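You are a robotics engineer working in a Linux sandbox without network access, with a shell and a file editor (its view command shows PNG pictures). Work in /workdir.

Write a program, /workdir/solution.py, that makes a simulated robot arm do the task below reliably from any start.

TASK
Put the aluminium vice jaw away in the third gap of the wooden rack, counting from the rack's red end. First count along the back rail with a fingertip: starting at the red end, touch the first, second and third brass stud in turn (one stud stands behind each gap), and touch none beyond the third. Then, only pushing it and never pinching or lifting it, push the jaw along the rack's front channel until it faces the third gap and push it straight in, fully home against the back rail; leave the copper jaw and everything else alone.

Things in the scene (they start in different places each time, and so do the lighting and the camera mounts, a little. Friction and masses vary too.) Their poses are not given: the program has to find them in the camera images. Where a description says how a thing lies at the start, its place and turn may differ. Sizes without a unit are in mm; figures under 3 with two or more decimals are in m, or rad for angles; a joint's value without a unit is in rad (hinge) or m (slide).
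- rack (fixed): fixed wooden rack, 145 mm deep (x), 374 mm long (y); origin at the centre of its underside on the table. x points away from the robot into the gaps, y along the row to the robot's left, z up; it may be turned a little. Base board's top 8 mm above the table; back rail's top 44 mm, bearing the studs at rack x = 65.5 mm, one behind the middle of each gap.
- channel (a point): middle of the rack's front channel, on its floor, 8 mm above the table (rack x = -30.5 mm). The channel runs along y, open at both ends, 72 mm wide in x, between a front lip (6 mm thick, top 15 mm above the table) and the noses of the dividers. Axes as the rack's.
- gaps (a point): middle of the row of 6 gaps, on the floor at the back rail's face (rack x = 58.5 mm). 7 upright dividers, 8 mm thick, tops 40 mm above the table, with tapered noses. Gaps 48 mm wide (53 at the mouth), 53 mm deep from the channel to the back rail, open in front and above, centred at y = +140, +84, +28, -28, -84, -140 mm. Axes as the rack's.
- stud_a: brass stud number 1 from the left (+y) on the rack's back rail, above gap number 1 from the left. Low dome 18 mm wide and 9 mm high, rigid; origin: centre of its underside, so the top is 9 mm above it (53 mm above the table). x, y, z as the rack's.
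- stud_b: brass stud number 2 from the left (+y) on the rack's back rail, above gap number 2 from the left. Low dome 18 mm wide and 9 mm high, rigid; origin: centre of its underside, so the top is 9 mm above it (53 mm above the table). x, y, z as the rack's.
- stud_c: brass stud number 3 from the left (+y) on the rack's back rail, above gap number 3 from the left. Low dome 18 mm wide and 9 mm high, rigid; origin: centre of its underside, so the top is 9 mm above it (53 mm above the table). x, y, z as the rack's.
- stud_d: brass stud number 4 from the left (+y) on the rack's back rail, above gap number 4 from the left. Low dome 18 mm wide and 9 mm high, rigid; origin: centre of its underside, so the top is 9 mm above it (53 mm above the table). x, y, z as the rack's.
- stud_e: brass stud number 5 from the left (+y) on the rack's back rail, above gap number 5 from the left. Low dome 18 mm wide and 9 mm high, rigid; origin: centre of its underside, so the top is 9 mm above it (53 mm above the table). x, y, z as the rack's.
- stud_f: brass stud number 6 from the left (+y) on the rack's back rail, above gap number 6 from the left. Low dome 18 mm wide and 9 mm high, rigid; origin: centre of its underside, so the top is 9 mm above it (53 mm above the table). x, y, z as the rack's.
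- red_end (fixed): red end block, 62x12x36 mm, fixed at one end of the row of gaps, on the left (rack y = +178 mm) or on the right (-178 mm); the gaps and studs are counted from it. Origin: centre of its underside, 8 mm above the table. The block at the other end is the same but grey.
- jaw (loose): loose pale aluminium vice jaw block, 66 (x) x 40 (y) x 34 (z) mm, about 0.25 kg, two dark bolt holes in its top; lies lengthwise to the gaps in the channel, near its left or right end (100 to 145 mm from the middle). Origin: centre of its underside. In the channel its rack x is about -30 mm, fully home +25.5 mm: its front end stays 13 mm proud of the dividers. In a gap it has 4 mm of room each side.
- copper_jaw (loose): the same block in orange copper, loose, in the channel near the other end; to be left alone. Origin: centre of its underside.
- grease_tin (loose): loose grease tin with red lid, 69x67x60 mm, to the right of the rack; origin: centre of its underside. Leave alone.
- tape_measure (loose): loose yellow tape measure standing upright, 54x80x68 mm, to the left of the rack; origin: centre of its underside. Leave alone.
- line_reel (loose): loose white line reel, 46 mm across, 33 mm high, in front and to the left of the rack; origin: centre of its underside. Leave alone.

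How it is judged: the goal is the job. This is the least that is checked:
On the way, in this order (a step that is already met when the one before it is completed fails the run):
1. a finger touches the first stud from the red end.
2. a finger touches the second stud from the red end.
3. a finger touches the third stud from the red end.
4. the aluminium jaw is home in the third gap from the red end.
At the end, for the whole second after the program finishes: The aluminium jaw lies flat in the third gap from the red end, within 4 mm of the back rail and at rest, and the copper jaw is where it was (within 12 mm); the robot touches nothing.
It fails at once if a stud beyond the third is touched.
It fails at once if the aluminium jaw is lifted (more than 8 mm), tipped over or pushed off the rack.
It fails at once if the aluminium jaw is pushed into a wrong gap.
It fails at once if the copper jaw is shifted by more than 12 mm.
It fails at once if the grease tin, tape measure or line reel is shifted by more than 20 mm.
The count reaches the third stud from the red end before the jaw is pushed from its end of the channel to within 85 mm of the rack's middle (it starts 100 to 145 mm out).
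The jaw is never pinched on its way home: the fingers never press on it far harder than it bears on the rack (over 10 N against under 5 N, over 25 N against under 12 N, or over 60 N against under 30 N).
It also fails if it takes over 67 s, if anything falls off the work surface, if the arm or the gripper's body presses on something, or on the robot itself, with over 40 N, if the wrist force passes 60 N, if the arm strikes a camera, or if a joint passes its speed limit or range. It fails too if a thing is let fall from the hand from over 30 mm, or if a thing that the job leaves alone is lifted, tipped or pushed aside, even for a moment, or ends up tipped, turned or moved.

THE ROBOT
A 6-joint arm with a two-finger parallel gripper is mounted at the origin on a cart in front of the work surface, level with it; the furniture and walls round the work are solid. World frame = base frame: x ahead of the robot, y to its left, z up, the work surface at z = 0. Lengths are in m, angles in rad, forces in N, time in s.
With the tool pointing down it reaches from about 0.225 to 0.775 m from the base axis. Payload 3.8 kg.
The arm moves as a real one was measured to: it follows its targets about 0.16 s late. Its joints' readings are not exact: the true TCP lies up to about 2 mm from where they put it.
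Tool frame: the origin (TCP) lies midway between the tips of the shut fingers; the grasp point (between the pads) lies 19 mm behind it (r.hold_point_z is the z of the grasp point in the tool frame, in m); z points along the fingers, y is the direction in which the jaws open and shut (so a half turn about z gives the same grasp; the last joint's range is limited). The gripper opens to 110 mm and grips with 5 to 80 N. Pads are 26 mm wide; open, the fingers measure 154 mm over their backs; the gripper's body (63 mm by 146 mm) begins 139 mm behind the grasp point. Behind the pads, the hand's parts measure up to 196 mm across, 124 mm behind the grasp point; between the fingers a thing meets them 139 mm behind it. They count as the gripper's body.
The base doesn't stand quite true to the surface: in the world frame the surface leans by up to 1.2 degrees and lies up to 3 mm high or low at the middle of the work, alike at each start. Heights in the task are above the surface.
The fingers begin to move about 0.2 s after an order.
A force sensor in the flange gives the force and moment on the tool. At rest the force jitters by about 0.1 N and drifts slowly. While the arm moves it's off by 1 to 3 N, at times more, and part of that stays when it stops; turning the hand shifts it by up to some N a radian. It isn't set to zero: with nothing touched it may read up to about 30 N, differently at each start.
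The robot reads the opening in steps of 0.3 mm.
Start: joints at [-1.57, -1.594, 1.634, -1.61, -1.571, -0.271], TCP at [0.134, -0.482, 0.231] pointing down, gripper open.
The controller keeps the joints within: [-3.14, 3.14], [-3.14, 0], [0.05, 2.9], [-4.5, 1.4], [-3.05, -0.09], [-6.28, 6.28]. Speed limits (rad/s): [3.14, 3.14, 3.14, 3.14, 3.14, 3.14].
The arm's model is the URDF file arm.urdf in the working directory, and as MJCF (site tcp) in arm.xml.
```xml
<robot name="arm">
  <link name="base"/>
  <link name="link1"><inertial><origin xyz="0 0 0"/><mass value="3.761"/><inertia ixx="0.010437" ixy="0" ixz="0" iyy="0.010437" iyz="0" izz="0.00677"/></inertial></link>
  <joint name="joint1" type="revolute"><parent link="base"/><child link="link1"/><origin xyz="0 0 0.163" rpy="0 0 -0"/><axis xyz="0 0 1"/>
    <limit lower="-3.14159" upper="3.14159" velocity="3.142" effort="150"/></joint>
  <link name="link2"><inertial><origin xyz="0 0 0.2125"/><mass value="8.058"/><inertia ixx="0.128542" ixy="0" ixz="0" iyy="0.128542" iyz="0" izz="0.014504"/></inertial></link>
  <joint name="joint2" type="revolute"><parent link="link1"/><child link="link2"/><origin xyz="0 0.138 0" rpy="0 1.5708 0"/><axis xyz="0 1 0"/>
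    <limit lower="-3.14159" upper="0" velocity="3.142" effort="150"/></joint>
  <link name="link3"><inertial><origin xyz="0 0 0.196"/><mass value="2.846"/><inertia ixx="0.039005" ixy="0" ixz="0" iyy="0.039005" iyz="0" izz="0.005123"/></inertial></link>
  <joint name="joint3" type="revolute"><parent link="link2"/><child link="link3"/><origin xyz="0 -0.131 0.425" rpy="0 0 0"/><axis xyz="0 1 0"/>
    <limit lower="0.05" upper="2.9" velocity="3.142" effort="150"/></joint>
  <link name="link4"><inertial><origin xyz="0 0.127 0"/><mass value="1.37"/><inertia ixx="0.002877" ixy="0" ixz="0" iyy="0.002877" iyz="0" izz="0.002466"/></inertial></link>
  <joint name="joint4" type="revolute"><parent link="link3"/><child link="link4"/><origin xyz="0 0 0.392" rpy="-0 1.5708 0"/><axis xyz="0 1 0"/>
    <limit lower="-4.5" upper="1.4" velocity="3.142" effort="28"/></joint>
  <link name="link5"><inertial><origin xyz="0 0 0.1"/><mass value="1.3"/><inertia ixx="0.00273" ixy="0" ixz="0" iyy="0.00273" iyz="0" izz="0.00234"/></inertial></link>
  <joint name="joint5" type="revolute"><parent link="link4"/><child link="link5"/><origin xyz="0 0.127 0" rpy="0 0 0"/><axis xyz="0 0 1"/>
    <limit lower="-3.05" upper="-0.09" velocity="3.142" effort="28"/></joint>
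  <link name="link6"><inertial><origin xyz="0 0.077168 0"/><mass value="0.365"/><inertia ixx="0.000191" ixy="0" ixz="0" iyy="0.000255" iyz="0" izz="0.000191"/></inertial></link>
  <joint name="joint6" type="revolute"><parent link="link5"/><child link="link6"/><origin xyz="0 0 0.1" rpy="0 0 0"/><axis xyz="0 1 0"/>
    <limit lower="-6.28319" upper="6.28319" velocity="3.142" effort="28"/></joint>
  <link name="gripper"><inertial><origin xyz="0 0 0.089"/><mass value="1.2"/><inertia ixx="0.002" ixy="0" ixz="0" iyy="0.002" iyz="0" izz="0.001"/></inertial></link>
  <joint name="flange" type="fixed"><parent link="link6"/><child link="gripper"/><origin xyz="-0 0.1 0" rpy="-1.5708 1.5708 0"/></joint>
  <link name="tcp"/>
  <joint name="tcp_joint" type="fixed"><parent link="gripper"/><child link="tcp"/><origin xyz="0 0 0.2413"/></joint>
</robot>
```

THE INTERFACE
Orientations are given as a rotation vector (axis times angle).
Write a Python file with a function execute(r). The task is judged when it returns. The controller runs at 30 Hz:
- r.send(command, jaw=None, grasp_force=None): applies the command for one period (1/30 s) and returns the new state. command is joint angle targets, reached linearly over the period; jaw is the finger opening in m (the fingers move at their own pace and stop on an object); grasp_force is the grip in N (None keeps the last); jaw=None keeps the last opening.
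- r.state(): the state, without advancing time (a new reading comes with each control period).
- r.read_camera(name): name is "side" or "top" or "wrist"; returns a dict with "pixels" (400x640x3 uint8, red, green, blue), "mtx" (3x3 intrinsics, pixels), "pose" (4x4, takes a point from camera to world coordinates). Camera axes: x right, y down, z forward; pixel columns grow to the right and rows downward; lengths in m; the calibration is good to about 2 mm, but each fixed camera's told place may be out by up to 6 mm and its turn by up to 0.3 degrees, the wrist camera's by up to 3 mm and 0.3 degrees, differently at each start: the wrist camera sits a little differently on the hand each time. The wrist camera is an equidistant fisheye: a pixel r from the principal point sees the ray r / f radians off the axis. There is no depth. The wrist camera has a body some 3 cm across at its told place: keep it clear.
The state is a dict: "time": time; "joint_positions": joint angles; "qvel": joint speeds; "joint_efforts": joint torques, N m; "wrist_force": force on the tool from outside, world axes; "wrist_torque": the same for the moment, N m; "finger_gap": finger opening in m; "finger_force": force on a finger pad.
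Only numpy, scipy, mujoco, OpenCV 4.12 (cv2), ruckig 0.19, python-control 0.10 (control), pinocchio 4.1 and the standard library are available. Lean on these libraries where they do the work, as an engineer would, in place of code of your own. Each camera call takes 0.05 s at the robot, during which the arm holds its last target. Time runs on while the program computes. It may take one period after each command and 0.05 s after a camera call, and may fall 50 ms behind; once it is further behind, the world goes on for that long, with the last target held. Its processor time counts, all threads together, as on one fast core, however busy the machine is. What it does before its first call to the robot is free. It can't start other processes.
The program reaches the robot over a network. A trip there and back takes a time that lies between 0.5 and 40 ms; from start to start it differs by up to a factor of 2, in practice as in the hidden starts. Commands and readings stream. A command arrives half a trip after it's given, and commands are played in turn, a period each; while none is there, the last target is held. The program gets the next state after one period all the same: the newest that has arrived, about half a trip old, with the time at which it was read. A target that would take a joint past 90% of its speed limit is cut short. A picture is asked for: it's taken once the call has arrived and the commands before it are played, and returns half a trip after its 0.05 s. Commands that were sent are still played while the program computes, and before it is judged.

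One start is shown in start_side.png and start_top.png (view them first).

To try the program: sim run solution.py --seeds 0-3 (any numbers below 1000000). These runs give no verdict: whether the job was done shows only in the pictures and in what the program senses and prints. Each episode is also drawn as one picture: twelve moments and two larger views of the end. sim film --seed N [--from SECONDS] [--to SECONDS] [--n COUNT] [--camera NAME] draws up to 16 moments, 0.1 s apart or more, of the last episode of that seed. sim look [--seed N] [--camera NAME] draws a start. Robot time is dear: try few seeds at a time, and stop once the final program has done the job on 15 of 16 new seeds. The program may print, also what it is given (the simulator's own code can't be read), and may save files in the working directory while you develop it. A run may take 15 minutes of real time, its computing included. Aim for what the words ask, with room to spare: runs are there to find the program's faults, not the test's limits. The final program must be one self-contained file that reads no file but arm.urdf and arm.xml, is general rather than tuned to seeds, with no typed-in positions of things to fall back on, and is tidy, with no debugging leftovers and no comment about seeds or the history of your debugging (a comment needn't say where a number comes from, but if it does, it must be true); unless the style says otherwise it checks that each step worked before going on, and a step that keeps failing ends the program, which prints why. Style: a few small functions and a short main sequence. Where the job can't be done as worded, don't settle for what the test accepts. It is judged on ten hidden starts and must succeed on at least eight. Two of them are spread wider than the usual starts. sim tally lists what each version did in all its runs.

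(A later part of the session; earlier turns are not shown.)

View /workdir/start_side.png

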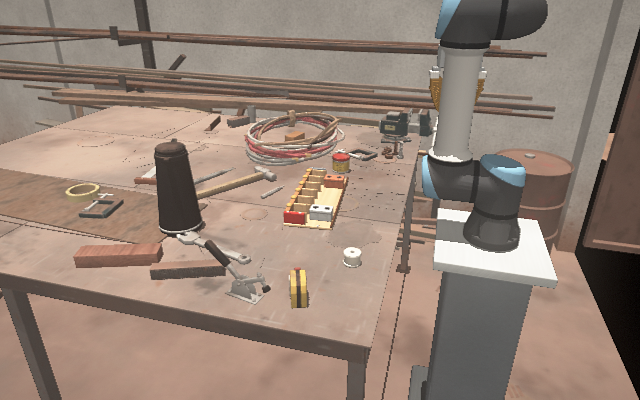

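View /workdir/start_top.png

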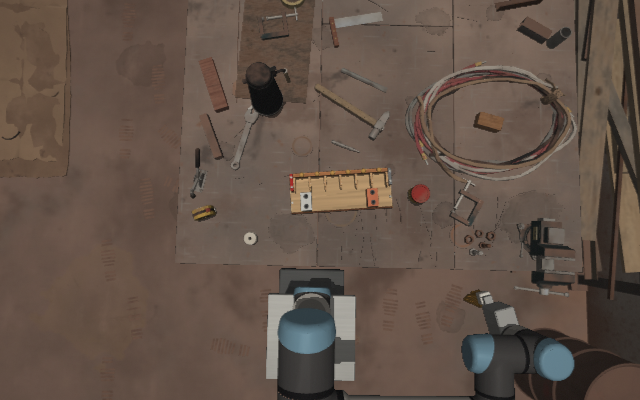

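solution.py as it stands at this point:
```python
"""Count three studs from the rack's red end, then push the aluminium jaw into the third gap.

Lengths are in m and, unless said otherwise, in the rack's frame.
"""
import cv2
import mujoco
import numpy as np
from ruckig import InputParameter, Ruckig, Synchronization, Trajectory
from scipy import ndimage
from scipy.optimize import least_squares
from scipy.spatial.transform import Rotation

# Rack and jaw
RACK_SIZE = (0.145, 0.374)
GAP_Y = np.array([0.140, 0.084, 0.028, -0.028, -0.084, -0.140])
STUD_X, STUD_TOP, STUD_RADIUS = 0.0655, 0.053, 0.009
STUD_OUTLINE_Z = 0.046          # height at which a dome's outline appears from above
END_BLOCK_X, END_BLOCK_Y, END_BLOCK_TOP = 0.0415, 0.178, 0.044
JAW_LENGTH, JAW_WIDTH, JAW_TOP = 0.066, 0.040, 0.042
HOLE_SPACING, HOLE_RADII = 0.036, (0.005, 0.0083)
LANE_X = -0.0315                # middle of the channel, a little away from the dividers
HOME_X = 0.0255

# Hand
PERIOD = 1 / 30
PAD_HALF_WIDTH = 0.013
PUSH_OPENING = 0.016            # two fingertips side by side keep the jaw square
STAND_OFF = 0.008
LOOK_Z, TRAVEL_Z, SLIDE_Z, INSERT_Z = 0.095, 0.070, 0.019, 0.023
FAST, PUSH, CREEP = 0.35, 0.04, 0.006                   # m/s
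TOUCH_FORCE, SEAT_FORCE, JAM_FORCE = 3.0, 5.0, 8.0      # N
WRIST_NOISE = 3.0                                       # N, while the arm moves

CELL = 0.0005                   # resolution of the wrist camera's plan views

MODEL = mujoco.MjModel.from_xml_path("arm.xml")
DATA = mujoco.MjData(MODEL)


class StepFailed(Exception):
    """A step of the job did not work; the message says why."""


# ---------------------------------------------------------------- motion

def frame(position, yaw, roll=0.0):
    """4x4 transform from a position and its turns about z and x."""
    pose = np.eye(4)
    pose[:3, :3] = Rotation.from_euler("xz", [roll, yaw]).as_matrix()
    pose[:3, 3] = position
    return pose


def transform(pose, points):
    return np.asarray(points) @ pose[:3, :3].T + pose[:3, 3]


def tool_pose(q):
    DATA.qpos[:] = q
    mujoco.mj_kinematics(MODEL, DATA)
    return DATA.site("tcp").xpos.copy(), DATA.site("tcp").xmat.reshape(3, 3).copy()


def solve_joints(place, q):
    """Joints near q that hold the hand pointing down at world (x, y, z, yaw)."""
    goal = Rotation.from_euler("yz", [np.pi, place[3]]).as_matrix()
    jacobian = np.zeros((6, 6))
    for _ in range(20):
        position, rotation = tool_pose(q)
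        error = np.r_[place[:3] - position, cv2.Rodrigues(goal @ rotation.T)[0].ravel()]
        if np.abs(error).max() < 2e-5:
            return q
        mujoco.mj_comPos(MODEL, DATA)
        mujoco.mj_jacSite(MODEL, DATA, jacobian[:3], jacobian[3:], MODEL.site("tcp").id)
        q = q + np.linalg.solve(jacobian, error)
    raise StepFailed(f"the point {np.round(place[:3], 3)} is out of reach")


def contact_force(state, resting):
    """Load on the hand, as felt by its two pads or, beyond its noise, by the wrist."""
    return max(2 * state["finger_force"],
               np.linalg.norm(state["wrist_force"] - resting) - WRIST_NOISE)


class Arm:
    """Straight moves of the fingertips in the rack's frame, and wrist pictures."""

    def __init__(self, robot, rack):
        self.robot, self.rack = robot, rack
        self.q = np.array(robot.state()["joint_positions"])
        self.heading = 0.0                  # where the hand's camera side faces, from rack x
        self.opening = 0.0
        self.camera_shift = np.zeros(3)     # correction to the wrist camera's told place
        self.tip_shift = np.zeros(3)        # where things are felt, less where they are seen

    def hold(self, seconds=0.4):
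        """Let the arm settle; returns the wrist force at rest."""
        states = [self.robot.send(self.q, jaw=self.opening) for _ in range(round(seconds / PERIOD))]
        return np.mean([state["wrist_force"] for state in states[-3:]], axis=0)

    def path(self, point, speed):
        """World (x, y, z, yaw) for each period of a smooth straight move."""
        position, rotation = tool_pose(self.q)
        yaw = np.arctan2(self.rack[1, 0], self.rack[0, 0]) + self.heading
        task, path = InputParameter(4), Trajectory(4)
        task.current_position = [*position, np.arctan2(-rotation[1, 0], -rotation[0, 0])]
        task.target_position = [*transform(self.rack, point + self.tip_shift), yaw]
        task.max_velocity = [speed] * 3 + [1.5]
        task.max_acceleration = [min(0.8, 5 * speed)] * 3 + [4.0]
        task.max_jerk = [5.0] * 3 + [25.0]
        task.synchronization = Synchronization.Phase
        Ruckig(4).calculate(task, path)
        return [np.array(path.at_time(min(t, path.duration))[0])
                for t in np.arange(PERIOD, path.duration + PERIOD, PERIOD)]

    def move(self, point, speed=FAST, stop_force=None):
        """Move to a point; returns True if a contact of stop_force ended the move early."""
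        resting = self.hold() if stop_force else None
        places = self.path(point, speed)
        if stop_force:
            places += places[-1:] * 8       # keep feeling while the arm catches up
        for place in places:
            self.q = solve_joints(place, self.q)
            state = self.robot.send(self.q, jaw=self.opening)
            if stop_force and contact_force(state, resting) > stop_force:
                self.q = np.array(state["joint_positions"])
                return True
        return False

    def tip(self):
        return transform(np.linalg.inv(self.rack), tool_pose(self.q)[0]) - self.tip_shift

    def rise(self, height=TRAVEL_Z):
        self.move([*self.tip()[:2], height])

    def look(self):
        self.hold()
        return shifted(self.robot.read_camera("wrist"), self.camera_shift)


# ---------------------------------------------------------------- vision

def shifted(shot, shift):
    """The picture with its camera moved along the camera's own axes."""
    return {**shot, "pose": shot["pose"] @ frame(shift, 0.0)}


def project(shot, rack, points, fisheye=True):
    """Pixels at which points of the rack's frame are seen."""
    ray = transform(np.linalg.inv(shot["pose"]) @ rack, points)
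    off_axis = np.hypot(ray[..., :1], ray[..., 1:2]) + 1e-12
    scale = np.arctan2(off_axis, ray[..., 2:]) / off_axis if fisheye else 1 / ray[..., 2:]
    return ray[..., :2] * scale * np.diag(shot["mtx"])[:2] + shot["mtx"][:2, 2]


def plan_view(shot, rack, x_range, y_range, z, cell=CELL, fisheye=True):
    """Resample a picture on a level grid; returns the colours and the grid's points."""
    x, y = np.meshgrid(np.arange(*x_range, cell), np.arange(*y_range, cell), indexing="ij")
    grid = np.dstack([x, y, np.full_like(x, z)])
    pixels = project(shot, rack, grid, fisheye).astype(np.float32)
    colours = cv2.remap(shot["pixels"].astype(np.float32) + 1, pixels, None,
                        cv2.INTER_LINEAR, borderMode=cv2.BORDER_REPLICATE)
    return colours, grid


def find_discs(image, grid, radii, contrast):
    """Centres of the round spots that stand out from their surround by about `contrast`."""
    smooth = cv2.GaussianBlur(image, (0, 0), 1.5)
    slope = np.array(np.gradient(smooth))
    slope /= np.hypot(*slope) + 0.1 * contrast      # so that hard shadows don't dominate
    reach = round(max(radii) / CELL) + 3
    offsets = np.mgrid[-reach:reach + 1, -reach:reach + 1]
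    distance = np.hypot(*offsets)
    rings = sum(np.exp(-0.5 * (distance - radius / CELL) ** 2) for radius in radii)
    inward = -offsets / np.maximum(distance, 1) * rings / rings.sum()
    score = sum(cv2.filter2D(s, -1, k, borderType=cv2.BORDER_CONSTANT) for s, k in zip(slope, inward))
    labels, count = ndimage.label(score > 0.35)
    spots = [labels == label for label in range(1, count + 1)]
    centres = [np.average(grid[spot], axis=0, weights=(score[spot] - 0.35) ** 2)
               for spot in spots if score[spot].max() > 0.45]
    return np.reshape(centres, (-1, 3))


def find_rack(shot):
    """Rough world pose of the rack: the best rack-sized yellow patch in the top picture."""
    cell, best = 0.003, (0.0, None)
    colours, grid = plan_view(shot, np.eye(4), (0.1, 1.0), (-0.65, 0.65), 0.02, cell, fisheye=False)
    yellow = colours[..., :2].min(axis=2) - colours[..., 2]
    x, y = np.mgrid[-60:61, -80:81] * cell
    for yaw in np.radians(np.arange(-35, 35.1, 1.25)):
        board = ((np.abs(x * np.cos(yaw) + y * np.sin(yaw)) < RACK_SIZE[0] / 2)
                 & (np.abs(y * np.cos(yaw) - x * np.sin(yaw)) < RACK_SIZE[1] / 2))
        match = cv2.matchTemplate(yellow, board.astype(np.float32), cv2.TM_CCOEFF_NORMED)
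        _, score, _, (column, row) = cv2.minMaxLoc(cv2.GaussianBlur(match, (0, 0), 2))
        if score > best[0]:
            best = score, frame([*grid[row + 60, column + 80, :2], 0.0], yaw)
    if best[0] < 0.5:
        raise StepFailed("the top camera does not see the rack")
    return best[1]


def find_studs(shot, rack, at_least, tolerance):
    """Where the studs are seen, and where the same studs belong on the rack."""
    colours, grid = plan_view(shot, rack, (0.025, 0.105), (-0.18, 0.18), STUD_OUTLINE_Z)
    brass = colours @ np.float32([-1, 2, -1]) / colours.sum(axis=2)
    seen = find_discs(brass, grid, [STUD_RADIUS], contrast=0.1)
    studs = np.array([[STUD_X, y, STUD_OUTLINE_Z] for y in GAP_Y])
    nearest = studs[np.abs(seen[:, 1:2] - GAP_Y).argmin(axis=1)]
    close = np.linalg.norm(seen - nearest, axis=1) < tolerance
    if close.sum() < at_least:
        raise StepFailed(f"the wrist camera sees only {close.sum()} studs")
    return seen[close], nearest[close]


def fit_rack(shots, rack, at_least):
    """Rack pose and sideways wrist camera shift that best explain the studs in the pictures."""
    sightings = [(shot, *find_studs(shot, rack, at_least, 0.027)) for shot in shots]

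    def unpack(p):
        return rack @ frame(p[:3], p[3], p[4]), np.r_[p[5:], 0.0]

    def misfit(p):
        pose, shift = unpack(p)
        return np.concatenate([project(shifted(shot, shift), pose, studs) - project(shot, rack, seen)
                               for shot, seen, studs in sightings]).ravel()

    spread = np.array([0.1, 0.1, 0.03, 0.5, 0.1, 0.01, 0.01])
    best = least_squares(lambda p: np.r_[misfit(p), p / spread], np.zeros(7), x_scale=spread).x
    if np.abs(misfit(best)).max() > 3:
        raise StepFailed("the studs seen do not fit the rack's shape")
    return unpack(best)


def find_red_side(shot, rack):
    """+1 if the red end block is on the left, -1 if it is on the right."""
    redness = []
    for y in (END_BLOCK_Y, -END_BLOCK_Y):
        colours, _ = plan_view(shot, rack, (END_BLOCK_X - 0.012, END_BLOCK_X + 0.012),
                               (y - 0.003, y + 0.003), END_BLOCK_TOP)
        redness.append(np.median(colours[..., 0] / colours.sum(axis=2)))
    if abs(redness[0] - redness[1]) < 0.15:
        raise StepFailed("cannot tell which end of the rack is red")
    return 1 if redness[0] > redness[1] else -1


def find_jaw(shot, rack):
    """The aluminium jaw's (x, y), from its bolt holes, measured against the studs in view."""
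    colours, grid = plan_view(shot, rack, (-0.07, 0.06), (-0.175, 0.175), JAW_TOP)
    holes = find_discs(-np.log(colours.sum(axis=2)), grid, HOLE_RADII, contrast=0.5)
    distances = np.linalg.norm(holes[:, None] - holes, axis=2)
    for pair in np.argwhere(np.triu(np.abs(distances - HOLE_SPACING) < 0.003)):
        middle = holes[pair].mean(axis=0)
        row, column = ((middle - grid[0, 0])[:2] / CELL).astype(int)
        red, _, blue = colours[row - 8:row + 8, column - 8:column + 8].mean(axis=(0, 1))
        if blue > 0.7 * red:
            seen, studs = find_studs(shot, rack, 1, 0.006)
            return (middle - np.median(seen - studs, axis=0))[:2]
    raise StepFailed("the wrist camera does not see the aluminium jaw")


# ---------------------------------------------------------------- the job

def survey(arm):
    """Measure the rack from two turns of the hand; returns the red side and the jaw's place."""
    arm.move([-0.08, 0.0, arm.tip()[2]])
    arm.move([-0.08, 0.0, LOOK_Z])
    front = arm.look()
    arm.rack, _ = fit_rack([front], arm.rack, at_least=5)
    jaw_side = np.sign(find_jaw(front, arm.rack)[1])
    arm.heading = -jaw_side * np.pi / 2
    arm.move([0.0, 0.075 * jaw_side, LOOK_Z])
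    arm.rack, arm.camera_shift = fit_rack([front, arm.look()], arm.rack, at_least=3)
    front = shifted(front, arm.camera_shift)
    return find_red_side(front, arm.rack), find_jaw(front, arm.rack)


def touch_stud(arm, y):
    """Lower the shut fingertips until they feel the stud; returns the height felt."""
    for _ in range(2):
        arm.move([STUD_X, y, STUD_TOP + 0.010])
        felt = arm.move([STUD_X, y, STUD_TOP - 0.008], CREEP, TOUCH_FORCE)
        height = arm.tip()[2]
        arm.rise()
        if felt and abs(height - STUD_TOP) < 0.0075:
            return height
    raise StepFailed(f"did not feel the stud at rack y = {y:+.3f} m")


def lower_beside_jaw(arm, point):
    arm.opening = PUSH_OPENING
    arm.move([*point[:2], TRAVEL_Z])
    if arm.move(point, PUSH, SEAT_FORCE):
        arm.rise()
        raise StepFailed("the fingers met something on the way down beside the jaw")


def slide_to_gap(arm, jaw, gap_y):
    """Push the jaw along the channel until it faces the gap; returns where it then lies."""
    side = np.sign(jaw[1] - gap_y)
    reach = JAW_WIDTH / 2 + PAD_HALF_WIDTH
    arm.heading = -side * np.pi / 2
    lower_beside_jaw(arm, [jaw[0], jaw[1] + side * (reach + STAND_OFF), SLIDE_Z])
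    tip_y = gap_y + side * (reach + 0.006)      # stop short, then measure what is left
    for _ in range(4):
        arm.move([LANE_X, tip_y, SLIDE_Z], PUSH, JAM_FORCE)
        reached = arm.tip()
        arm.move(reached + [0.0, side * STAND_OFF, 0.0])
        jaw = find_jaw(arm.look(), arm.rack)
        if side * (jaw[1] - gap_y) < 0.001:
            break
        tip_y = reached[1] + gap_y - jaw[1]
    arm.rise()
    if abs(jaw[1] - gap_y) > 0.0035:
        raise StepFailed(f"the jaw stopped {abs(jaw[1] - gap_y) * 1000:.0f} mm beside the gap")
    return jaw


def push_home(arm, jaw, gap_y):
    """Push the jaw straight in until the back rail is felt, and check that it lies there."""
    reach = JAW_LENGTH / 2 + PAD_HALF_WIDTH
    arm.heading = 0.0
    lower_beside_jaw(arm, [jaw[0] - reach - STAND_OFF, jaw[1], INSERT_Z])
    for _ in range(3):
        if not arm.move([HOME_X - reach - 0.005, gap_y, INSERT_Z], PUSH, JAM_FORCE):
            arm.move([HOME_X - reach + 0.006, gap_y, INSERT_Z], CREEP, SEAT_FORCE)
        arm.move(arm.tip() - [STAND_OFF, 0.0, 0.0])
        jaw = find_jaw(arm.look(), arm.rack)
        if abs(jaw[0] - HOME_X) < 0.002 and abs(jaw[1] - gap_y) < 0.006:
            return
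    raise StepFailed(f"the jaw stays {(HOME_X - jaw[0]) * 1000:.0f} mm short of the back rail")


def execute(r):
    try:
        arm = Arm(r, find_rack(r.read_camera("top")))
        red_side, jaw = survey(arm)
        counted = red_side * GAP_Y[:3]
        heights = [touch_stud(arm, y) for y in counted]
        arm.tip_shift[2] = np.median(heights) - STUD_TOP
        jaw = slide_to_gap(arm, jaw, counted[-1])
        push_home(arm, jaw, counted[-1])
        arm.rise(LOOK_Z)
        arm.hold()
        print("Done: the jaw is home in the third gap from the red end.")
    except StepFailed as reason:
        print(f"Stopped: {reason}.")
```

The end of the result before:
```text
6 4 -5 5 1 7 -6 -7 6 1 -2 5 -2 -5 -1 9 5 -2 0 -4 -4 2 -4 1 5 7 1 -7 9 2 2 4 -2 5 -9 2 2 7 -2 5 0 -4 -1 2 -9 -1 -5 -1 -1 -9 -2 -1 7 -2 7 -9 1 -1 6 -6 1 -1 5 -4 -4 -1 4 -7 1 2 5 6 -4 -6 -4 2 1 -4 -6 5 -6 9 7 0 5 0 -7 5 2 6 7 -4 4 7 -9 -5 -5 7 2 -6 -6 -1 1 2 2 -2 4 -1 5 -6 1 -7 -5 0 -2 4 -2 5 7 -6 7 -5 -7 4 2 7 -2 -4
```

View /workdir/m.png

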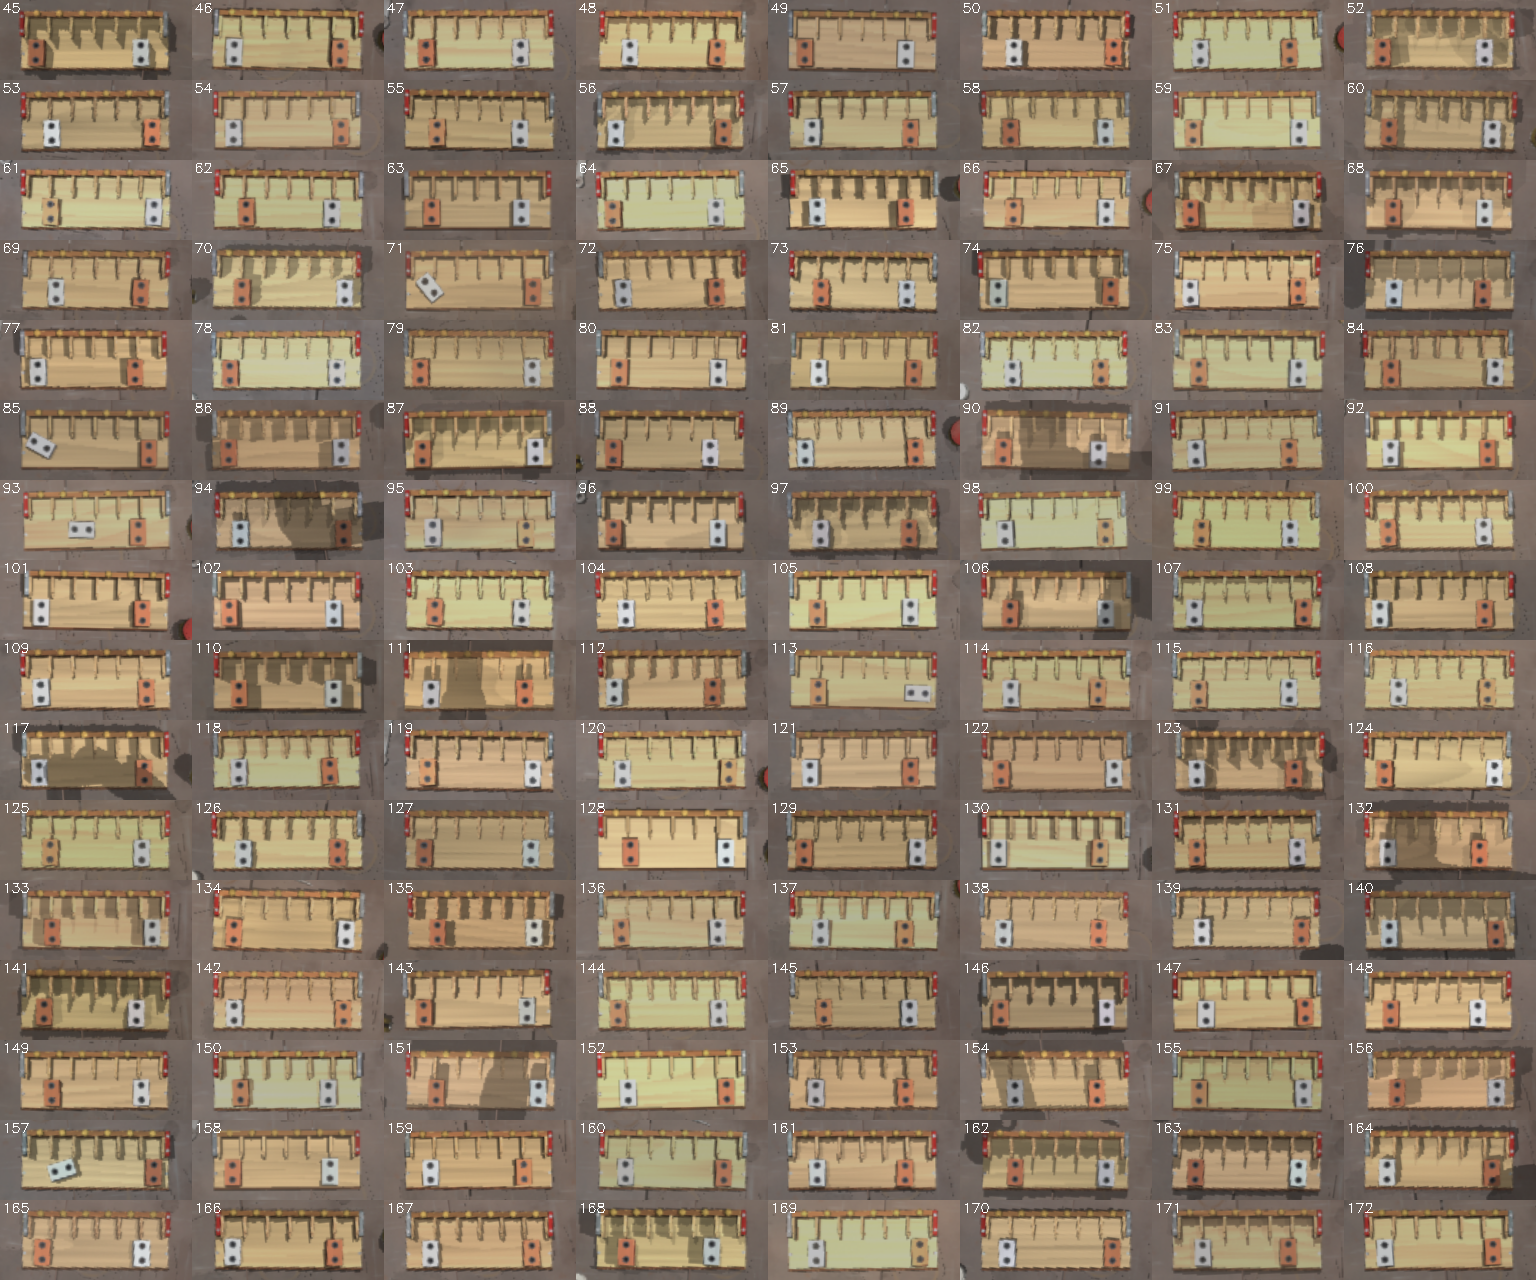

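```bash
cd /workdir; cp solution.py dev/v2.py; python - <<'E'
s=open('solution.py').read()
def rep(a,b):
    global s
    assert s.count(a)==1,a
    s=s.replace(a,b)
rep("in the rack's frame.\n\"\"\"","in the rack's frame. A jaw's pose is (x, y, turn).\n\"\"\"")
rep("0.095, 0.070, 0.019, 0.023","0.095, 0.066, 0.019, 0.023")
rep("LOOK_Z, TRAVEL_Z, SLIDE_Z, INSERT_Z","LOOK_Z, TRAVEL_Z, SLIDE_Z, OVER_LIP_Z")
rep("FAST, PUSH, CREEP = 0.35, 0.04, 0.006 ","FAST, PUSH, CREEP = 0.35, 0.045, 0.008")
rep("resting = self.hold() if","resting = self.hold(0.2) if")
rep("places[-1:] * 8 ","places[-1:] * 7 ")
rep("yellow = colours[..., :2].min(axis=2) - colours[..., 2]","yellow = (colours[..., :2].min(axis=2) - colours[..., 2]) / (colours.sum(axis=2) + 60)")
a=s.index("def find_jaw(")
s=s[:a]+'''def find_jaw(shot, rack, metal="aluminium"):
    """A jaw's pose, from its two bolt holes, measured against any studs in view."""
    colours, grid = plan_view(shot, rack, (-0.07, 0.06), (-0.19, 0.19), JAW_TOP)
    holes = find_discs(-np.log(colours.sum(axis=2)), grid, HOLE_RADII, contrast=0.3)
    for front, back in itertools.combinations(holes[holes[:, 0].argsort()], 2):
        middle, axis = (front + back) / 2, back - front
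        if abs(np.linalg.norm(axis) - HOLE_SPACING) > 0.003:
            continue
        red, _, blue = colours[np.linalg.norm(grid - middle, axis=2) < 0.005].mean(axis=0)
        if metal == ("aluminium" if blue > 0.75 * red else "copper"):
            seen, studs = find_studs(shot, rack, 0, 0.006)
            if len(seen):
                middle -= np.median(seen - studs, axis=0)
            return np.array([*middle[:2], np.arctan2(axis[1], axis[0])])
    raise StepFailed(f"the wrist camera does not see the {metal} jaw")


# ---------------------------------------------------------------- squaring a turned jaw

def push_model(copper):
    """Planar model of the shut fingers, which clear the lip, pushing the jaw about the rack."""
    outline = [(0.0055, 0.0015), (0.018, 0.004), (0.0585, 0.004)]
    corners = " ".join(f"{x} {side * y} {z}" for x, y in outline for side in (-1, 1) for z in (-0.1, 0.1))
    dividers = "".join(f'<geom type="mesh" mesh="divider" pos="0 {y} 0"/>'
                       for y in np.linspace(-0.168, 0.168, 7))
    return mujoco.MjModel.from_xml_string(f"""
    <mujoco>
      <option timestep="0.01" gravity="0 0 0" cone="elliptic"/>
      <default><geom type="box" friction="0.5" solimp="0.99 0.99 0.001" contype="0" conaffinity="3"/></default>
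      <asset><mesh name="divider" vertex="{corners}"/></asset>
      <worldbody>
        {dividers}
        <geom name="lip" pos="-0.0765 0 0" size="0.01 0.19 0.1" conaffinity="1"/>
        <geom name="rail" pos="{STUD_X} 0 0" size="{STUD_RADIUS} 0.19 0.1"/>
        <geom name="left_end" pos="{END_BLOCK_X} {END_BLOCK_Y} 0" size="0.031 0.006 0.1"/>
        <geom name="right_end" pos="{END_BLOCK_X} {-END_BLOCK_Y} 0" size="0.031 0.006 0.1"/>
        <geom name="round_copper" pos="{copper[0]} {copper[1]} 0" size="0.04 0.028 0.1"/>
        <body>
          <joint type="slide" axis="1 0 0" damping="10"/><joint type="slide" axis="0 1 0" damping="10"/>
          <joint damping="0.012"/>
          <geom name="jaw" size="{JAW_LENGTH / 2} {JAW_WIDTH / 2} 0.05" mass="0.15" contype="1" conaffinity="4"/>
        </body>
        <body>
          <joint type="slide" axis="1 0 0"/><joint type="slide" axis="0 1 0"/><joint/>
          <geom size="{PAD_HALF_WIDTH} 0.009 0.04" mass="1e6" friction="1" contype="4" conaffinity="0"/>
          <geom name="clearance" size="{PAD_HALF_WIDTH + 0.004} 0.015 0.04" contype="2" conaffinity="0"/>
        </body>
      </worldbody>
    </mujoco>""")


def predict_push(model, data, jaw, start, steps):
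    """Jaw poses after each PUSH_STEP from fingers at (x, y, direction), for as long as all is safe."""
    mujoco.mj_resetData(model, data)
    data.qpos[:] = [*jaw, *start]
    data.qvel[3:5] = direction(start[2]) * PUSH_STEP / (3 * model.opt.timestep)
    mujoco.mj_forward(model, data)
    pair = model.geom("jaw").id, model.geom("clearance").id
    if pair[1] in data.contact.geom or not 0 < mujoco.mj_geomDistance(model, data, *pair, 0.02, None) < 0.01:
        return []
    deepest, farthest = max(jaw[0], -0.022) + 0.002, max(abs(jaw[1]), 0.145) + 0.002
    copper_y, poses = model.geom("round_copper").pos[1], []
    for _ in range(steps):
        mujoco.mj_step(model, data, 3)
        x, y, turn = data.qpos[:3]
        jammed = np.hypot(*data.qfrc_constraint[3:5]) > 2.5
        if jammed or x > deepest or abs(y) > farthest or abs(y - copper_y) < 0.07:
            break
        poses.append((x, y, turn))
    return poses


def awkwardness(jaw, gap_y, copper):
    """How far the jaw is from lying square in the channel, short of the gap."""
    x, y, turn = jaw
    turn = abs((turn + np.pi / 2) % np.pi - np.pi / 2)
    return 0.04 * turn + abs(x - LANE_X) / 2 + max(0.0, (y - gap_y) * np.sign(copper[1])) / 3


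def plan_squaring(jaw, gap_y, copper):
    """The straight push (start, length) that best squares the jaw, even if it is seen a little off."""
    model = push_model(copper)
    data, rng, options = mujoco.MjData(model), np.random.default_rng(0), []
    for bearing, distance, aim in rng.uniform([-np.pi, 0.035, -1.1], [np.pi, 0.065, 1.1], (2000, 3)):
        start = np.r_[jaw[:2] - distance * direction(bearing), bearing + aim]
        costs = [awkwardness(pose, gap_y, copper) for pose in predict_push(model, data, jaw, start, 25)]
        if costs:
            options.append((min(costs), start, np.argmin(costs) + 1))
    if not options:
        raise StepFailed("there is no room to push the jaw square")
    errors = rng.uniform(-1, 1, (8, 3)) * [0.0015, 0.0015, 0.02]

    def mean_cost(option):
        _, start, steps = option
        runs = [predict_push(model, data, jaw, start + error, steps) for error in errors]
        return np.mean([awkwardness(run[-1] if run else jaw, gap_y, copper)
                        + (steps - len(run)) * PUSH_STEP for run in runs])

    _, start, steps = min(sorted(options, key=lambda option: option[0])[:20], key=mean_cost)
    return start, steps * PUSH_STEP


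# ---------------------------------------------------------------- the job

def observe(arm, measure):
    """Apply `measure` to a wrist picture, shifting the hand if glare or shadow defeats it."""
    for _ in range(2):
        try:
            return measure(arm.look())
        except StepFailed:
            arm.rise(max(arm.tip()[2], TRAVEL_Z))
            arm.move(arm.tip() + [*(-0.015 * direction(arm.heading - 0.8)), 0.025])
    return measure(arm.look())


def survey(arm):
    """Measure the rack from two turns of the hand; returns the red side and both jaws' poses."""
    def read_scene(shot):
        rack, _ = fit_rack([shot], arm.rack, at_least=5)
        return shot, rack, find_red_side(shot, rack), find_jaw(shot, rack), find_jaw(shot, rack, "copper")

    arm.move([-0.08, 0.0, arm.tip()[2]])
    arm.move([-0.08, 0.0, LOOK_Z])
    front, arm.rack, red_side, jaw, copper = observe(arm, read_scene)
    arm.heading = np.sign(copper[1]) * np.pi / 2
    arm.move([*(-0.075 * direction(arm.heading)), LOOK_Z])
    arm.rack, arm.camera_shift = observe(arm, lambda shot: fit_rack([front, shot], arm.rack, at_least=3))
    return red_side, jaw, copper


def touch_stud(arm, y):
    """Lower the shut fingertips until they feel the stud, and take the rack's height from it."""
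    for _ in range(2):
        arm.move([STUD_X, y, max(arm.tip()[2] - 0.02, TRAVEL_Z)])
        arm.move([STUD_X, y, STUD_TOP + 0.007])
        felt = arm.move([STUD_X, y, STUD_TOP - 0.009], CREEP, TOUCH_FORCE)
        if felt:
            arm.tip_shift[2] += arm.tip()[2] + PAD_GIVE - STUD_TOP
        arm.rise()
        if felt:
            return
    raise StepFailed(f"did not feel the stud at rack y = {y:+.3f} m")


def lower_beside_jaw(arm, point, heading, opening):
    arm.rise()
    arm.heading, arm.opening = heading, opening
    arm.move([*point[:2], TRAVEL_Z])
    if arm.move(point, PUSH, SEAT_FORCE):
        arm.rise()
        raise StepFailed("the fingers met something on the way down beside the jaw")


def see_jaw(arm):
    return observe(arm, lambda shot: find_jaw(shot, arm.rack))


def push_square(arm, jaw, gap_y, copper):
    """One push with the shut fingers to turn the jaw towards square; returns its new pose."""
    start, length = plan_squaring(jaw, gap_y, copper)
    ahead = direction(start[2])
    lower_beside_jaw(arm, [*start[:2], OVER_LIP_Z], np.arctan(np.tan(start[2])), 0.0)
    arm.move([*(start[:2] + length * ahead), OVER_LIP_Z], PUSH, SEAT_FORCE)
    arm.move(arm.tip() - [*(0.004 * ahead), 0.0])
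    arm.rise()
    if ahead[0] < 0:                            # the fingers stand between camera and jaw
        arm.move(arm.tip() + [*(0.08 * ahead), 0.0])
    return see_jaw(arm)


def slide_to_gap(arm, jaw, gap_y, copper):
    """Push the jaw along the channel until it faces the gap; returns its new pose."""
    side = np.sign(jaw[1] - gap_y)
    reach = JAW_WIDTH / 2 + PAD_HALF_WIDTH
    start_y = jaw[1] + side * (reach + STAND_OFF)
    if abs(start_y - copper[1]) < reach + 0.004:
        raise StepFailed("there is no room for the fingers between the two jaws")
    lower_beside_jaw(arm, [min(jaw[0], LANE_X + 0.002), start_y, SLIDE_Z], -side * np.pi / 2, PUSH_OPENING)
    tip_y = gap_y + side * (reach + 0.003)      # stop short, then measure what is left
    for _ in range(2):
        jammed = arm.move([LANE_X, tip_y, SLIDE_Z], PUSH, JAM_FORCE)
        arm.move(arm.tip() + [0.0, side * STAND_OFF, 0.0])
        jaw = see_jaw(arm)
        if jammed or arm.tip()[2] > JAW_TOP or side * (jaw[1] - gap_y) < 0.001:
            break
        tip_y += gap_y - jaw[1]
    return jaw


def push_home(arm, jaw, gap_y):
    """Push the jaw straight in until the back rail is felt; returns its new pose."""
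    reach = JAW_LENGTH / 2 + PAD_HALF_WIDTH
    lower_beside_jaw(arm, [jaw[0] - reach - STAND_OFF, jaw[1], OVER_LIP_Z], 0.0, PUSH_OPENING)
    if not arm.move([HOME_X - reach - 0.005, gap_y, OVER_LIP_Z], PUSH, JAM_FORCE):
        arm.move([HOME_X - reach + 0.006, gap_y, OVER_LIP_Z], CREEP, SEAT_FORCE)
    arm.move(arm.tip() - [STAND_OFF, 0.0, 0.0])
    return see_jaw(arm)


def put_away(arm, jaw, gap_y, copper):
    """Make the push that the jaw's pose calls for, until it is seen to be home."""
    while abs(jaw[0] - HOME_X) > 0.002 or abs(jaw[1] - gap_y) > 0.006:
        if arm.robot.state()["time"] > LAST_PUSH_TIME:
            raise StepFailed(f"time is up with the jaw at {np.round(jaw, 3)}, not home")
        square, in_channel = abs(jaw[2]) < 0.14, jaw[0] < -0.028
        if square and abs(jaw[1] - gap_y) < (0.003 if in_channel else 0.006):
            jaw = push_home(arm, jaw, gap_y)
        elif square and in_channel:
            jaw = slide_to_gap(arm, jaw, gap_y, copper)
        else:
            jaw = push_square(arm, jaw, gap_y, copper)


def execute(r):
    try:
        arm = Arm(r, find_rack(r.read_camera("top")))
        red_side, jaw, copper = survey(arm)
        counted = red_side * GAP_Y[:3]
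        for y in counted:
            touch_stud(arm, y)
        put_away(arm, jaw, counted[-1], copper)
        arm.rise(LOOK_Z)
        arm.hold()
        print("Done: the jaw is home in the third gap from the red end.")
    except StepFailed as reason:
        print(f"Stopped: {reason}.")
'''
rep("import cv2\n","import itertools\n\nimport cv2\n")
rep("PAD_HALF_WIDTH = 0.013\n","PAD_HALF_WIDTH = 0.013\nPAD_GIVE = 0.001                # how far the fingertips yield in a touch\n")
rep("plan views\n","plan views\nPUSH_STEP = 0.003               # resolution of a planned push\nLAST_PUSH_TIME = 59.0           # s; a push begun later may not end in time\n")
rep("def transform(","def direction(angle):\n    return np.array([np.cos(angle), np.sin(angle)])\n\n\ndef transform(")
open('solution.py','w').write(s)
E
cat > dev/mock.py <<'E'
import sys,time;sys.path.insert(0,'.')
from solution import *
from multiprocessing import Pool
def world(mu,muf):
    o=[(0.0055, 0.0015), (0.018, 0.004), (0.0585, 0.004)]
    c=" ".join(f"{x} {s*y} {z}" for x,y in o for s in(-1,1) for z in(0,.04))
    w=" ".join(f"{x} {s*y} {z}" for y,z in[(.002,0),(.02,.042)] for s in(-1,1) for x in(-.013,.013))
    D="".join(f'<geom type="mesh" mesh="d" pos="0 {y} 0"/>' for y in np.linspace(-.168,.168,7))
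    return mujoco.MjModel.from_xml_string(f'''<mujoco><option timestep=".002" cone="elliptic" impratio="5"/><default><geom type="box" friction="{mu}" solref=".006 1"/></default>
<asset><mesh name="d" vertex="{c}"/><mesh name="w" vertex="{w}"/></asset><worldbody>{D}<geom size=".0725 .187 .008"/><geom pos="-.0695 0 0" size=".003 .187 .015"/>
<body><freejoint/><geom pos="0 0 .017" size=".033 .02 .017" mass=".25"/></body>
<body pos="0 0 .023"><joint type="slide" axis="1 0 0"/><joint type="slide" axis="0 1 0"/><joint/><geom type="mesh" mesh="w" mass="1e6" friction="{muf}"/></body></worldbody></mujoco>''')
def trial(k):
    g=np.random.default_rng(k);m=world(g.uniform(.25,.55),g.uniform(.7,1.2));d=mujoco.MjData(m)
    while 1:
        j=g.uniform([-.045,.03,-1.57],[-.01,.15,1.57]);d.qpos[:]=[*j[:2],.0081,np.cos(j[2]/2),0,0,np.sin(j[2]/2),1,1,0];mujoco.mj_forward(m,d)
        if d.ncon==0 and abs(j[2])>.14:break
    gy=g.choice([-.028,.028]);cu=np.array([-.03,-g.uniform(.1,.145),0]);log=[j];lift=0;t=time.process_time()
    for n in range(7):
        if abs(j[2])<.14 and(j[0]<-.028 or abs(j[1]-gy)<.006):break
        try:st,L=plan_squaring(j+g.normal(0,[.0004,.0004,.008]),gy,cu)
        except StepFailed:n=9;break
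        d.qpos[7:]=st+g.normal(0,[.0007,.0007,.005]);d.qvel[6:]=[*(.045*direction(st[2])),0];hot=0
        for i in range(int(L/.045/.002)):
            mujoco.mj_step(m,d);lift=max(lift,d.qpos[2]-.008);hot+=np.hypot(*d.qfrc_constraint[6:8])>5
            if hot>25:break
        d.qpos[7:9]=1;d.qvel[6:]=0;mujoco.mj_step(m,d,150)
        j=np.array([*d.qpos[:2],np.arctan(np.tan(2*np.arctan2(d.qpos[6],d.qpos[3])))]);log.append(j)
    return n,round(lift*1e3,1),round((time.process_time()-t)/max(n,1),2),gy,[(l*[1e3,1e3,57.3]).round().astype(int).tolist() for l in log]
if __name__=='__main__':
    R=Pool(4).map(trial,range(80));print(np.bincount([r[0] for r in R]),'lift',max(r[1] for r in R),'cpu',np.mean([r[2] for r in R]))
    for i,r in enumerate(R):
        if r[0]>3 or r[1]>2 or i<6:print(*r)
E
time python dev/mock.py
```

```text
[ 0  6  3 11 14 10 36] lift 0.2 cpu 0.25625
6 0.1 0.25 0.028 [[-26, 142, 57], [-22, 129, 45], [-28, 133, 37], [-27, 138, 34], [-28, 140, 32], [-27, 127, 24], [-30, 136, 10], [-32, 146, -1]]
4 0.1 0.25 0.028 [[-26, 33, 46], [-28, 43, 38], [-26, 43, 30], [-28, 52, 18], [-30, 62, 7]]
5 0.1 0.24 0.028 [[-20, 53, -80], [-34, 47, -64], [-29, 28, -46], [-28, 29, -35], [-24, 45, -21], [-29, 29, 0]]
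4 0.1 0.25 -0.028 [[-17, 100, -73], [-31, 92, -54], [-27, 78, -37], [-23, 99, -19], [-29, 84, 1]]
6 0.1 0.29 0.028 [[-32, 126, -59], [-32, 119, -58], [-31, 113, -54], [-30, 108, -51], [-28, 100, -48], [-28, 91, -40], [-28, 83, -31], [-28, 78, -24]]
6 0.1 0.28 -0.028 [[-27, 64, -80], [-27, 58, -76], [-33, 57, -69], [-32, 48, -66], [-33, 40, -62], [-32, 34, -58], [-27, 36, -51], [-27, 32, -47]]
6 0.1 0.29 -0.028 [[-32, 75, 88], [-29, 100, 78], [-27, 112, 69], [-33, 112, 61], [-30, 126, 57], [-30, 137, 48], [-28, 143, 43], [-28, 129, 31]]
4 0.1 0.23 -0.028 [[-17, 86, -35], [-22, 81, -27], [-27, 77, -20], [-30, 69, -11], [-33, 60, -1]]
4 0.1 0.23 -0.028 [[-34, 125, 67], [-24, 119, 52], [-26, 137, 39], [-27, 121, 24], [-29, 139, 7]]
6 0.1 0.23 -0.028 [[-30, 145, 59], [-25, 138, 48], [-29, 143, 42], [-25, 134, 32], [-28, 143, 24], [-28, 134, 14], [-31, 138, 7]]
4 0.1 0.24 -0.028 [[-24, 33, -63], [-30, 24, -50], [-28, 20, -36], [-27, 42, -14], [-30, 32, 0]]
5 0.1 0.21 -0.028 [[-13, 148, -38], [-17, 145, -32], [-21, 141, -25], [-25, 132, -19], [-28, 125, -10], [-30, 137, 0]]
5 0.1 0.23 -0.028 [[-29, 147, 51], [-25, 147, 45], [-25, 131, 32], [-29, 136, 21], [-30, 136, 14], [-31, 126, 3]]
4 0.1 0.25 -0.028 [[-19, 32, -44], [-24, 26, -34], [-28, 17, -22], [-30, 9, -11], [-32, 2, -3]]
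6 0.1 0.29 0.028 [[-35, 40, 85], [-35, 51, 78], [-35, 64, 75], [-33, 74, 66], [-32, 84, 60], [-26, 65, 45], [-28, 81, 22], [-30, 100, 9]]
6 0.1 0.27 0.028 [[-34, 140, 77], [-32, 128, 76], [-32, 134, 70], [-24, 133, 58], [-30, 135, 50], [-24, 129, 39], [-27, 142, 25], [-30, 144, 15]]
5 0.1 0.27 0.028 [[-42, 42, 87], [-38, 64, -76], [-30, 75, -58], [-21, 99, -36], [-29, 89, -20], [-32, 75, 0]]
6 0.1 0.28 0.028 [[-21, 149, -52], [-27, 145, -45], [-28, 143, -40], [-28, 139, -37], [-27, 135, -33], [-28, 127, -23], [-30, 120, -13], [-32, 111, -1]]
4 0.1 0.27 0.028 [[-37, 74, -90], [-33, 35, 64], [-20, 32, 44], [-29, 47, 15], [-32, 59, 0]]
5 0.1 0.25 0.028 [[-26, 106, -60], [-30, 106, -51], [-28, 98, -45], [-28, 89, -38], [-30, 63, -11], [-32, 57, -3]]
4 0.1 0.23 -0.028 [[-17, 31, -54], [-25, 22, -40], [-27, 12, -28], [-28, 26, -15], [-31, 15, -1]]
6 0.1 0.28 0.028 [[-18, 34, -81], [-21, 41, -85], [-23, 47, -88], [-30, 45, -79], [-30, 37, -75], [-29, 28, -72], [-29, 38, -70], [-33, 38, -63]]
6 0.1 0.29 0.028 [[-31, 39, 79], [-29, 53, 71], [-31, 59, 67], [-28, 73, 62], [-31, 84, 55], [-30, 91, 50], [-24, 73, 30], [-27, 94, 12]]
6 0.1 0.25 0.028 [[-12, 144, -73], [-10, 143, -70], [-8, 144, -64], [-6, 145, -61], [-5, 147, -54], [-5, 149, -46], [-6, 149, -45], [-6, 150, -43]]
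6 0.1 0.29 -0.028 [[-29, 148, -78], [-29, 134, -74], [-30, 126, -71], [-30, 118, -69], [-29, 107, -64], [-29, 100, -59], [-32, 96, -57], [-31, 91, -53]]
6 0.1 0.28 -0.028 [[-20, 106, 78], [-34, 109, 63], [-31, 118, 56], [-28, 131, 52], [-27, 137, 47], [-25, 144, 40], [-26, 129, 30], [-29, 135, 16]]
4 0.1 0.24 0.028 [[-17, 48, -49], [-23, 47, -40], [-28, 46, -33], [-30, 29, -11], [-33, 47, 2]]
6 0.1 0.28 0.028 [[-24, 118, -70], [-25, 108, -65], [-32, 105, -58], [-31, 97, -56], [-31, 92, -53], [-30, 87, -50], [-28, 98, -42], [-28, 91, -38]]
6 0.1 0.27 0.028 [[-24, 147, 77], [-33, 147, 71], [-28, 146, 66], [-27, 146, 61], [-24, 147, 55], [-20, 139, 44], [-25, 144, 34], [-26, 134, 25]]
6 0.1 0.28 -0.028 [[-30, 84, 82], [-30, 66, 77], [-29, 76, 70], [-30, 88, 70], [-31, 92, 68], [-28, 104, 60], [-26, 111, 54], [-25, 117, 48]]
6 0.1 0.28 -0.028 [[-15, 106, -82], [-28, 100, -65], [-28, 93, -63], [-31, 88, -55], [-27, 104, -41], [-26, 97, -36], [-28, 84, -22], [-29, 94, -11]]
6 0.1 0.28 0.028 [[-35, 105, 78], [-34, 96, 75], [-33, 102, 72], [-32, 110, 67], [-32, 118, 62], [-30, 126, 57], [-28, 133, 52], [-28, 137, 49]]
6 0.1 0.29 -0.028 [[-29, 42, 84], [-32, 48, 79], [-32, 56, 75], [-31, 49, 71], [-32, 60, 68], [-25, 58, 57], [-25, 62, 54], [-25, 66, 51]]
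5 0.1 0.24 -0.028 [[-18, 55, -71], [-31, 51, -56], [-28, 38, -48], [-23, 26, -35], [-29, 12, -18], [-31, 24, -7]]
6 0.1 0.3 -0.028 [[-45, 123, 89], [-32, 122, -75], [-32, 111, -72], [-29, 96, -62], [-27, 86, -54], [-26, 78, -46], [-21, 101, -25], [-29, 82, -4]]
4 0.1 0.25 -0.028 [[-26, 147, -47], [-28, 134, -36], [-28, 125, -25], [-29, 118, -15], [-31, 112, -7]]
6 0.1 0.28 -0.028 [[-30, 89, 74], [-30, 96, 70], [-32, 100, 67], [-33, 108, 67], [-32, 115, 62], [-32, 120, 58], [-31, 127, 54], [-30, 132, 50]]
6 0.2 0.25 0.028 [[-19, 115, 80], [-25, 114, 71], [-32, 115, 63], [-31, 125, 59], [-26, 122, 52], [-29, 126, 46], [-29, 128, 48], [-29, 132, 46]]
6 0.1 0.28 -0.028 [[-24, 61, -84], [-24, 48, -79], [-31, 48, -67], [-31, 41, -62], [-28, 31, -55], [-24, 43, -42], [-27, 29, -24], [-31, 19, -10]]
6 0.1 0.27 0.028 [[-28, 144, 83], [-27, 132, 80], [-29, 137, 77], [-30, 140, 73], [-29, 128, 71], [-31, 132, 68], [-30, 125, 65], [-33, 135, 60]]
6 0.1 0.24 0.028 [[-36, 97, 80], [-27, 99, 67], [-27, 111, 59], [-27, 126, 42], [-28, 140, 28], [-29, 124, 19], [-31, 141, 0]]
6 0.1 0.32 0.028 [[-39, 31, 85], [-38, 49, 82], [-37, 64, 77], [-35, 78, 72], [-28, 75, 62], [-31, 75, 56], [-31, 80, 53], [-30, 85, 49]]
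4 0.1 0.24 -0.028 [[-26, 146, 88], [-23, 83, -74], [-30, 67, -51], [-22, 46, -40], [-30, 14, 2]]
5 0.1 0.27 -0.028 [[-37, 86, -76], [-34, 71, -68], [-20, 91, -42], [-28, 87, -30], [-29, 86, -20], [-32, 73, -3]]
5 0.1 0.24 -0.028 [[-23, 83, -56], [-29, 76, -45], [-28, 88, -37], [-28, 75, -28], [-29, 85, -17], [-30, 99, -3]]
6 0.1 0.29 -0.028 [[-32, 135, -64], [-30, 125, -59], [-30, 119, -49], [-29, 116, -46], [-28, 110, -41], [-28, 97, -32], [-28, 92, -24], [-30, 85, -14]]
6 0.1 0.29 -0.028 [[-26, 113, -81], [-26, 106, -77], [-32, 105, -68], [-31, 96, -63], [-33, 92, -61], [-32, 98, -58], [-31, 93, -56], [-31, 88, -53]]
5 0.1 0.25 -0.028 [[-32, 57, 79], [-27, 84, 56], [-25, 94, 47], [-28, 64, 30], [-28, 91, -1], [-31, 91, -1]]
6 0.1 0.26 -0.028 [[-29, 139, 52], [-27, 127, 45], [-27, 131, 42], [-26, 136, 39], [-25, 141, 35], [-28, 144, 31], [-28, 135, 26], [-29, 140, 16]]
5 0.1 0.25 0.028 [[-17, 42, -72], [-30, 37, -52], [-28, 27, -42], [-28, 26, -32], [-26, 42, -15], [-30, 30, 0]]
6 0.1 0.27 0.028 [[-21, 105, 86], [-24, 90, 89], [-26, 97, 86], [-25, 114, -87], [-27, 102, -85], [-27, 81, -78], [-27, 68, -74], [-26, 54, -68]]
4 0.1 0.22 0.028 [[-20, 145, 40], [-18, 135, 31], [-25, 141, 21], [-28, 144, 14], [-30, 130, 2]]
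6 0.1 0.3 -0.028 [[-29, 55, -89], [-29, 74, 87], [-31, 85, 81], [-35, 93, 71], [-24, 88, 56], [-28, 96, 49], [-24, 82, 37], [-29, 99, 18]]
6 0.1 0.3 0.028 [[-34, 99, -81], [-34, 88, -77], [-32, 79, -72], [-30, 68, -67], [-30, 61, -63], [-27, 51, -56], [-24, 41, -52], [-23, 35, -48]]
6 0.1 0.29 -0.028 [[-34, 127, -69], [-33, 113, -65], [-31, 103, -57], [-31, 94, -55], [-30, 87, -49], [-21, 93, -33], [-28, 85, -17], [-32, 74, -3]]
4 0.1 0.25 -0.028 [[-27, 30, 45], [-23, 23, 36], [-26, 31, 26], [-29, 35, 17], [-30, 45, 7]]
4 0.1 0.24 -0.028 [[-22, 112, 78], [-33, 113, 61], [-24, 140, 36], [-25, 123, 21], [-33, 138, 0]]
6 0.2 0.27 -0.028 [[-21, 117, -76], [-27, 115, -70], [-27, 106, -65], [-27, 101, -62], [-26, 96, -59], [-31, 95, -53], [-30, 94, -53], [-30, 90, -49]]
6 0.1 0.28 0.028 [[-31, 126, -74], [-31, 113, -68], [-29, 104, -64], [-29, 112, -60], [-29, 107, -56], [-28, 102, -53], [-30, 100, -50], [-30, 99, -48]]
6 0.1 0.23 0.028 [[-13, 34, -74], [-21, 29, -63], [-29, 24, -49], [-25, 33, -38], [-27, 24, -28], [-29, 17, -17], [-31, 26, -8]]

real	0m28.270s
user	1m37.612s
sys	0m0.331s
```

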